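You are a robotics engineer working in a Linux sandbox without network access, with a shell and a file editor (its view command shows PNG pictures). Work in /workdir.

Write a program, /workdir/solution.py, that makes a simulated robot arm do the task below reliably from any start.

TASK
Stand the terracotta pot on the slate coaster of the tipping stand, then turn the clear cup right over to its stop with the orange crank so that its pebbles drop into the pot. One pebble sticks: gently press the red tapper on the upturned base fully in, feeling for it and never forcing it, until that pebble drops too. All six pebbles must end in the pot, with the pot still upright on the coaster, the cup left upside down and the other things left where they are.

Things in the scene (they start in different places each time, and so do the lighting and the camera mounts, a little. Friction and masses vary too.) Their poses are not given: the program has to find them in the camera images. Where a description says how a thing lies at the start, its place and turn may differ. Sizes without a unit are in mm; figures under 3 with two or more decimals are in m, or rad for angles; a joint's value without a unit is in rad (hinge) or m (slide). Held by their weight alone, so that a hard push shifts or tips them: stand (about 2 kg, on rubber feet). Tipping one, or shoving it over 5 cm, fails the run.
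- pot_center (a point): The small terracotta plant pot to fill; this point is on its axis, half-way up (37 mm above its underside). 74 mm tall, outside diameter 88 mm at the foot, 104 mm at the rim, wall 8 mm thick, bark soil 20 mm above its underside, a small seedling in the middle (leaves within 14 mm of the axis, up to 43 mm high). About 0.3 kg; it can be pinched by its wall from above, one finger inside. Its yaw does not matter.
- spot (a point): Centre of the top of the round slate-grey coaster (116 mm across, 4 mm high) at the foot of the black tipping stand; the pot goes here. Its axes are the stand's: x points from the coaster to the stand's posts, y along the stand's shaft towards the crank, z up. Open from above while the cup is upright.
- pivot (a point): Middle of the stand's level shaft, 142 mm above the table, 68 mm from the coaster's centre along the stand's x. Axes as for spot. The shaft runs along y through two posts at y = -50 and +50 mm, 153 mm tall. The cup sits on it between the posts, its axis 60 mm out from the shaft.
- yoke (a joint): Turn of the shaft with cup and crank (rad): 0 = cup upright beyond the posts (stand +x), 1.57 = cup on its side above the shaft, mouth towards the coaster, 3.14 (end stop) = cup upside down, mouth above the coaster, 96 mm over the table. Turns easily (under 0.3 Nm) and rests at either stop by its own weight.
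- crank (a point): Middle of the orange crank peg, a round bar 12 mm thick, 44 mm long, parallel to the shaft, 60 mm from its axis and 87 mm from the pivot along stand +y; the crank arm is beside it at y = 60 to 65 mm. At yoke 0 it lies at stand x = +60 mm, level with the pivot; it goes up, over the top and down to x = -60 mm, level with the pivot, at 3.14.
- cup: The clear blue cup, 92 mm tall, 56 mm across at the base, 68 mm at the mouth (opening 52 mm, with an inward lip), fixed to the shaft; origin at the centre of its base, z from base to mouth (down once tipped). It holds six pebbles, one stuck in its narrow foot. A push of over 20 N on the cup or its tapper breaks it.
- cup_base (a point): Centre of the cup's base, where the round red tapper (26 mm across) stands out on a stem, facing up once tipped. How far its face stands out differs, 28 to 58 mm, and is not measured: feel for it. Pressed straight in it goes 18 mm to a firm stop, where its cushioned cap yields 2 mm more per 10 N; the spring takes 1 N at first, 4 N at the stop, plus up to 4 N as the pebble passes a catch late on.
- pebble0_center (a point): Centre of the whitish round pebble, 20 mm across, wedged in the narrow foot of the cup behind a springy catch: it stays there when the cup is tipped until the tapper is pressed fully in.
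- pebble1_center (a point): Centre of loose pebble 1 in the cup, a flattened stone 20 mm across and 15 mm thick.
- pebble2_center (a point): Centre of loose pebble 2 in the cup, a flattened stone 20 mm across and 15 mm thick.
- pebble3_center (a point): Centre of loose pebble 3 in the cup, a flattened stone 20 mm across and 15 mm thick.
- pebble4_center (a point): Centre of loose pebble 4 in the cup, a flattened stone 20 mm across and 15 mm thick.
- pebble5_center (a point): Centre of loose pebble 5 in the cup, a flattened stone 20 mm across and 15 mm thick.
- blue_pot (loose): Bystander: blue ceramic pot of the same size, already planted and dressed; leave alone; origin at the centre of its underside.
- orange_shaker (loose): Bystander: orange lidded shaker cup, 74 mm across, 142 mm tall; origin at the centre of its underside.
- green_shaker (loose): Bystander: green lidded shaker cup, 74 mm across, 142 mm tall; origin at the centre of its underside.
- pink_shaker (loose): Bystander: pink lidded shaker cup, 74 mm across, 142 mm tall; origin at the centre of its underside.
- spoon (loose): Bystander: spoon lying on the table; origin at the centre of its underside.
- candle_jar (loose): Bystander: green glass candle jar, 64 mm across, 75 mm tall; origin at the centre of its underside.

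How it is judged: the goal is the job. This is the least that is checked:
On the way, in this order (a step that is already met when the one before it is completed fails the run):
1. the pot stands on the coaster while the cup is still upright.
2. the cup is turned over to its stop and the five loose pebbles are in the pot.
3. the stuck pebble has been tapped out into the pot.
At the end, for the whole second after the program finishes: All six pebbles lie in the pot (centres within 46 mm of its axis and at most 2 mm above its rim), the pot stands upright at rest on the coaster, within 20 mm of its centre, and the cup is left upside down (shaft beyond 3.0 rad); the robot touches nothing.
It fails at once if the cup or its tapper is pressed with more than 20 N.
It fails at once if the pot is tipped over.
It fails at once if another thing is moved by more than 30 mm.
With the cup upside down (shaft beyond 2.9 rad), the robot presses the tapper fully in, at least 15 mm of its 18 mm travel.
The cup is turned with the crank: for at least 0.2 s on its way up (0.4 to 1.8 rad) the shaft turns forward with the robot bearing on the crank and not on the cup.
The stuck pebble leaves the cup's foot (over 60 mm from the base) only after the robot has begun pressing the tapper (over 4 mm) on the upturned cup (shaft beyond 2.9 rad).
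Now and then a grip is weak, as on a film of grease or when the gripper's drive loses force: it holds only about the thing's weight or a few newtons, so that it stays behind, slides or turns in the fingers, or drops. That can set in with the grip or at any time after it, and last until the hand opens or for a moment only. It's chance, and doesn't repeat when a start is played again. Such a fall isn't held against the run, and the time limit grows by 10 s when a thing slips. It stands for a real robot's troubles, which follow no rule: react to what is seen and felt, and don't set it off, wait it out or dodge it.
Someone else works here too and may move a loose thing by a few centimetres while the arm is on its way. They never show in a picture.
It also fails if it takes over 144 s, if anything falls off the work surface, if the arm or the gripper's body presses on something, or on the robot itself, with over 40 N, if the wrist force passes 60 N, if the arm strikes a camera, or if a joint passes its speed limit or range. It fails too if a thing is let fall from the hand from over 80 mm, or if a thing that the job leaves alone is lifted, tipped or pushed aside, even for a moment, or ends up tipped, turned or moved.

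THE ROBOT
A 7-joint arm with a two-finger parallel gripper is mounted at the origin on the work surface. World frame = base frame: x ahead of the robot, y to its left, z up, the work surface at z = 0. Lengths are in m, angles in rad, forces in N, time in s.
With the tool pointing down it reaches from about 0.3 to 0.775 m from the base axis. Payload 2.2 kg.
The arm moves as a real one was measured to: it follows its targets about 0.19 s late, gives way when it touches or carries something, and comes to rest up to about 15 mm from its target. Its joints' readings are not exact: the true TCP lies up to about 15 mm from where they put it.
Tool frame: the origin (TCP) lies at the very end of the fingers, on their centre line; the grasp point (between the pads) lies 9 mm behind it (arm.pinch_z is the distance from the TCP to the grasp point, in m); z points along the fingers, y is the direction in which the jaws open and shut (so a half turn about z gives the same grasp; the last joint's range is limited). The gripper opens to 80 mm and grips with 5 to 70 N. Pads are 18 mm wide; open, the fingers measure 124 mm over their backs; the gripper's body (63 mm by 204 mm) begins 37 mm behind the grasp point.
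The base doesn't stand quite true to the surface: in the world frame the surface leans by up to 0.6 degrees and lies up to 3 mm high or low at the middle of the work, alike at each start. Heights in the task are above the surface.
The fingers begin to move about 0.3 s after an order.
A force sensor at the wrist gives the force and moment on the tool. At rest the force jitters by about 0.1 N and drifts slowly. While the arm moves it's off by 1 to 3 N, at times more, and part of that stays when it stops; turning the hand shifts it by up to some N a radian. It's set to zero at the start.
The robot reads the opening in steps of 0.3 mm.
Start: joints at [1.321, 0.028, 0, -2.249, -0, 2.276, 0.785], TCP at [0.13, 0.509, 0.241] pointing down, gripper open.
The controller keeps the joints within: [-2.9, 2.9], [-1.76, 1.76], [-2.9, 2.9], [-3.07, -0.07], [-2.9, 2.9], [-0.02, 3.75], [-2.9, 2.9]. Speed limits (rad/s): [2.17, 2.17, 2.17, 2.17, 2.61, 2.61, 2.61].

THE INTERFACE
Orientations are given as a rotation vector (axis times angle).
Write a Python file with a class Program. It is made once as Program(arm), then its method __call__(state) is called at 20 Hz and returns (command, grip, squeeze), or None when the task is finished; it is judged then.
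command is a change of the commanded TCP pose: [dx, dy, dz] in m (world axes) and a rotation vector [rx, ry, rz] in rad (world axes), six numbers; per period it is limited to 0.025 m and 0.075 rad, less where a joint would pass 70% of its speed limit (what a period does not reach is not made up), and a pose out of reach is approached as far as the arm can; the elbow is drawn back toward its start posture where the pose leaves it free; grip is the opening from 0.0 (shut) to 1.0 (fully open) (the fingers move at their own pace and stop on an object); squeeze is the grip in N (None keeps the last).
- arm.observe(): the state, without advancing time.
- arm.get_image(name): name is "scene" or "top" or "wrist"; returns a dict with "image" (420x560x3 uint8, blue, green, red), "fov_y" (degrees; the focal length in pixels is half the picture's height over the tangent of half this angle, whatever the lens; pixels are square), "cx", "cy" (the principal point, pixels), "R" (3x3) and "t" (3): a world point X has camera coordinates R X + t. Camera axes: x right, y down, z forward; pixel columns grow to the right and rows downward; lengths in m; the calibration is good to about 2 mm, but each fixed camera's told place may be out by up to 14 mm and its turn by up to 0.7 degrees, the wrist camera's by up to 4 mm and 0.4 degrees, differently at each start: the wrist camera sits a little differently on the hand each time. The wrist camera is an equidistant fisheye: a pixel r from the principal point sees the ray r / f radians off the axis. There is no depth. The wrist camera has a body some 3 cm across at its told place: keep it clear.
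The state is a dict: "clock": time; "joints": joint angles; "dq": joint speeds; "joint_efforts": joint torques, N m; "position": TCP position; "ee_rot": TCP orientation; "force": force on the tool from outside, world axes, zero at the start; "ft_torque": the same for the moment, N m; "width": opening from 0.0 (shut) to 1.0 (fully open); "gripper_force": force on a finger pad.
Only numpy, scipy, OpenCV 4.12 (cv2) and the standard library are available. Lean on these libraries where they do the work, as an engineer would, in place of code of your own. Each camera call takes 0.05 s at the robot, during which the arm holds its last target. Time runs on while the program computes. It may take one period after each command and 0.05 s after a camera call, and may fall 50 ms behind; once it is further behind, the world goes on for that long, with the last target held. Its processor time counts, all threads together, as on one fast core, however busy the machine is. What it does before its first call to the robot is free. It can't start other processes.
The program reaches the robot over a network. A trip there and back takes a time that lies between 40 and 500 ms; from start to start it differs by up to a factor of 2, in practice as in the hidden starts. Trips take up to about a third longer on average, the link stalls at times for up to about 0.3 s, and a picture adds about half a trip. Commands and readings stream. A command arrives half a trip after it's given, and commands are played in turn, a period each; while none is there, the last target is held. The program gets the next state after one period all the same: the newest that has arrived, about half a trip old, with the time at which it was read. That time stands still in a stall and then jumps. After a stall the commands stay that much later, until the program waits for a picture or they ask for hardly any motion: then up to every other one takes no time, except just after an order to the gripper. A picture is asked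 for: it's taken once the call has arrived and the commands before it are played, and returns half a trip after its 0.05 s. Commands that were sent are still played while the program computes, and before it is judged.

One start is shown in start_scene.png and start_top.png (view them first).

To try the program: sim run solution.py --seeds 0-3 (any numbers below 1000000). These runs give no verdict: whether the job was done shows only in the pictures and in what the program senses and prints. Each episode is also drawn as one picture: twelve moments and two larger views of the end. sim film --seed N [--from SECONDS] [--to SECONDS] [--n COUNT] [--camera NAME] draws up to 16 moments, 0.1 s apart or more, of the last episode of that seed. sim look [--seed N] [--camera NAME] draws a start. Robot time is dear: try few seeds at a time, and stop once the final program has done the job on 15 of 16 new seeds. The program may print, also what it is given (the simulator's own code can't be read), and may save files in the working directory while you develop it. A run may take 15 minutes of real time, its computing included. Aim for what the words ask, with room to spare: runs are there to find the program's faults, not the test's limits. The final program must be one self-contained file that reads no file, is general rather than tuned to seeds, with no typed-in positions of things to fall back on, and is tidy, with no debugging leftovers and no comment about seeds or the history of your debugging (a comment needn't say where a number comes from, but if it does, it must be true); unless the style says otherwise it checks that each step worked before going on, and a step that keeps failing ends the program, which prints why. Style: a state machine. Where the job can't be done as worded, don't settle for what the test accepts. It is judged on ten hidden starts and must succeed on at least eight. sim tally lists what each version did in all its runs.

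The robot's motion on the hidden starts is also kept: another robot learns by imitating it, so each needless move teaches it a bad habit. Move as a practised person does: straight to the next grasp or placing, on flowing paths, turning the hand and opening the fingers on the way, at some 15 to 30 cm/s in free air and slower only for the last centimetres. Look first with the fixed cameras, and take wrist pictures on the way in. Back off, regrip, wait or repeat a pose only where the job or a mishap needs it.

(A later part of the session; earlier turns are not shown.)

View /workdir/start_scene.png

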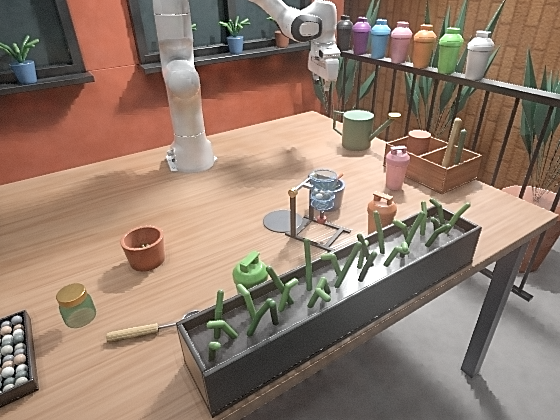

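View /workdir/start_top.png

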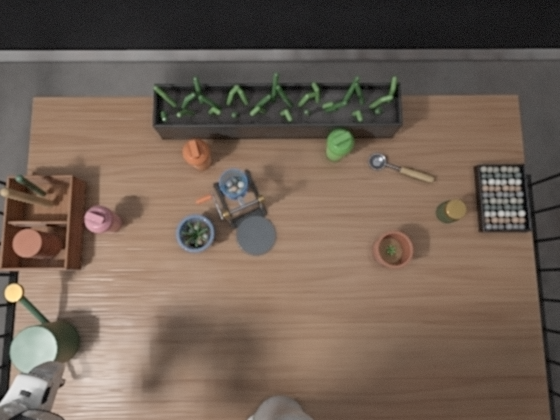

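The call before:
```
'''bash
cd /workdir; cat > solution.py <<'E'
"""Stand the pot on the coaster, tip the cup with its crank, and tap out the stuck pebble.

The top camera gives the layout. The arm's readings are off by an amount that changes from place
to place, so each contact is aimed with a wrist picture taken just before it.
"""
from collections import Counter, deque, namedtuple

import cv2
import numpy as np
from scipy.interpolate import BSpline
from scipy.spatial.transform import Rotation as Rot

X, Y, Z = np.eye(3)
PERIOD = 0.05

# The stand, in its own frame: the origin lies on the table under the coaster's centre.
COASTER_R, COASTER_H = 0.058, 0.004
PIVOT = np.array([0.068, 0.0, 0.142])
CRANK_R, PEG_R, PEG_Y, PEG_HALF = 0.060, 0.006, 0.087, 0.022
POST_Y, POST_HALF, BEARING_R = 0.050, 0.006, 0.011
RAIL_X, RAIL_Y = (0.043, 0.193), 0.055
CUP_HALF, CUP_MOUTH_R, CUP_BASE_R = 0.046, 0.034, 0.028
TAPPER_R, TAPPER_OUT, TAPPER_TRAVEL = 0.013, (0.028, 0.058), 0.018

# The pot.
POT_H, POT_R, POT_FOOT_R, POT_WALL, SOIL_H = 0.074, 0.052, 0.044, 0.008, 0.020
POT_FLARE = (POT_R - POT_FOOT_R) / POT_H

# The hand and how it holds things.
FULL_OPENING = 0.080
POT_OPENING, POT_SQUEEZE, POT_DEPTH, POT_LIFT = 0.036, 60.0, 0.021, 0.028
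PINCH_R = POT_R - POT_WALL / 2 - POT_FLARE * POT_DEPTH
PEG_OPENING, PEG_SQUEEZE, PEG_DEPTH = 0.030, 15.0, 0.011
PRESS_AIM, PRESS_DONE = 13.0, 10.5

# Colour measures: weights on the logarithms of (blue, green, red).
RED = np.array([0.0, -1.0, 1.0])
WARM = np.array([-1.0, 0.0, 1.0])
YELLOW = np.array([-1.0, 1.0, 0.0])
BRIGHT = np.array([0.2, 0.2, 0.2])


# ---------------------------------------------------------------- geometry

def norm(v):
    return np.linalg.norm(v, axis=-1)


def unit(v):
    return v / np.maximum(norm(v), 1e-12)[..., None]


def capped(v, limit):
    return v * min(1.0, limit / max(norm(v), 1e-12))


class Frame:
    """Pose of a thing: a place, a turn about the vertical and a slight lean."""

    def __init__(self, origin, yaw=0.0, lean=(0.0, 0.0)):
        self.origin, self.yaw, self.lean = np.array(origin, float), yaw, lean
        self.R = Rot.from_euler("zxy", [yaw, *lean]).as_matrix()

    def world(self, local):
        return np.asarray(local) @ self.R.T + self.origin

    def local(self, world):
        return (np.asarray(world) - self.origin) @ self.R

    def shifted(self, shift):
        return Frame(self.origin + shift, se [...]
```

View /workdir/data/m.png

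```text
3 0.091 0.004 0 [-35. -40.   0.] 15.0
4 0.081 0.004 0 [-35.   0.   0.] 40.0
5 0.077 0.004 0 [-35.  -0.   0.] 40.0
6 0.075 0.004 0 [-35. -40.   0.] 40.0
7 0.079 0.006 0 [-35.   0.  -0.] 40.0
8 0.078 0.004 0 [-35.   0.  -0.] 40.0
9 0.079 0.004 0 [-35.  20.   0.] 40.0
10 0.077 0.005 0 [-35. -40.  -0.] 40.0
11 0.078 0.004 0 [-35.   0.   0.] 39.0
12 0.080 0.006 0 [-35.  -0.  -0.] 40.0
13 0.087 0.004 0 [-35.  -0.  -0.] 40.0
14 0.086 0.007 0 [-35. -40.  -0.] 40.0
15 0.088 0.004 0 [-35.  -0.  -0.] 40.0
16 0.083 0.006 0 [-35.  -0.  -0.] 40.0
17 0.091 0.004 0 [-35. -40.   0.] 38.0
18 0.088 0.006 0 [-35. -40.   0.] 39.0
19 0.083 0.004 0 [-35.   0.  -0.] 40.0
20 0.090 0.006 0 [-35.  -0.  -0.] 40.0
21 0.085 0.004 0 [-35.  -0.   0.] 40.0
22 0.086 0.006 0 [-35.  -0.   0.] 26.0
23 0.099 0.004 0 [-35.   0.  -0.] 40.0
24 0.088 0.006 0 [-35.  -0.   0.] 40.0
25 0.080 0.004 0 [-35.   0.  -0.] 40.0
26 0.094 0.006 0 [-35. -40.  -0.] 40.0
27 0.096 0.004 0 [-35.  -0.   0.] 40.0
28 0.090 0.004 0 [-25. -40.   0.] -20.0
29 0.079 0.004 30 [-35.  -0.   0.] 29.0
30 0.078 0.004 0 [-35. -40.  -0.] 40.0
31 0.079 0.004 0 [-35. -40.   0.] 40.0
32 0.078 0.004 0 [-35.   0.   0.] 40.0
33 0.080 0.004 0 [-35.  -0.   0.] 40.0
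34 0.078 0.004 0 [-35. -40.   0.] 40.0
35 0.074 0.004 0 [-35.  -0.  -0.] 35.0
36 0.071 0.004 0 [-35. -40.  -0.] 40.0
37 0.074 0.004 0 [-35.  -0.  -0.] 40.0
38 0.075 0.004 10 [-35. -40.  -0.] 38.0
39 0.076 0.004 0 [-35. -50.  -0.] 40.0
40 0.077 0.004 0 [-35. -40.   0.] 17.0
41 0.074 0.004 0 [-35. -40.  -0.] 33.0
42 0.087 0.005 0 [-35.   0.   0.] 40.0
```

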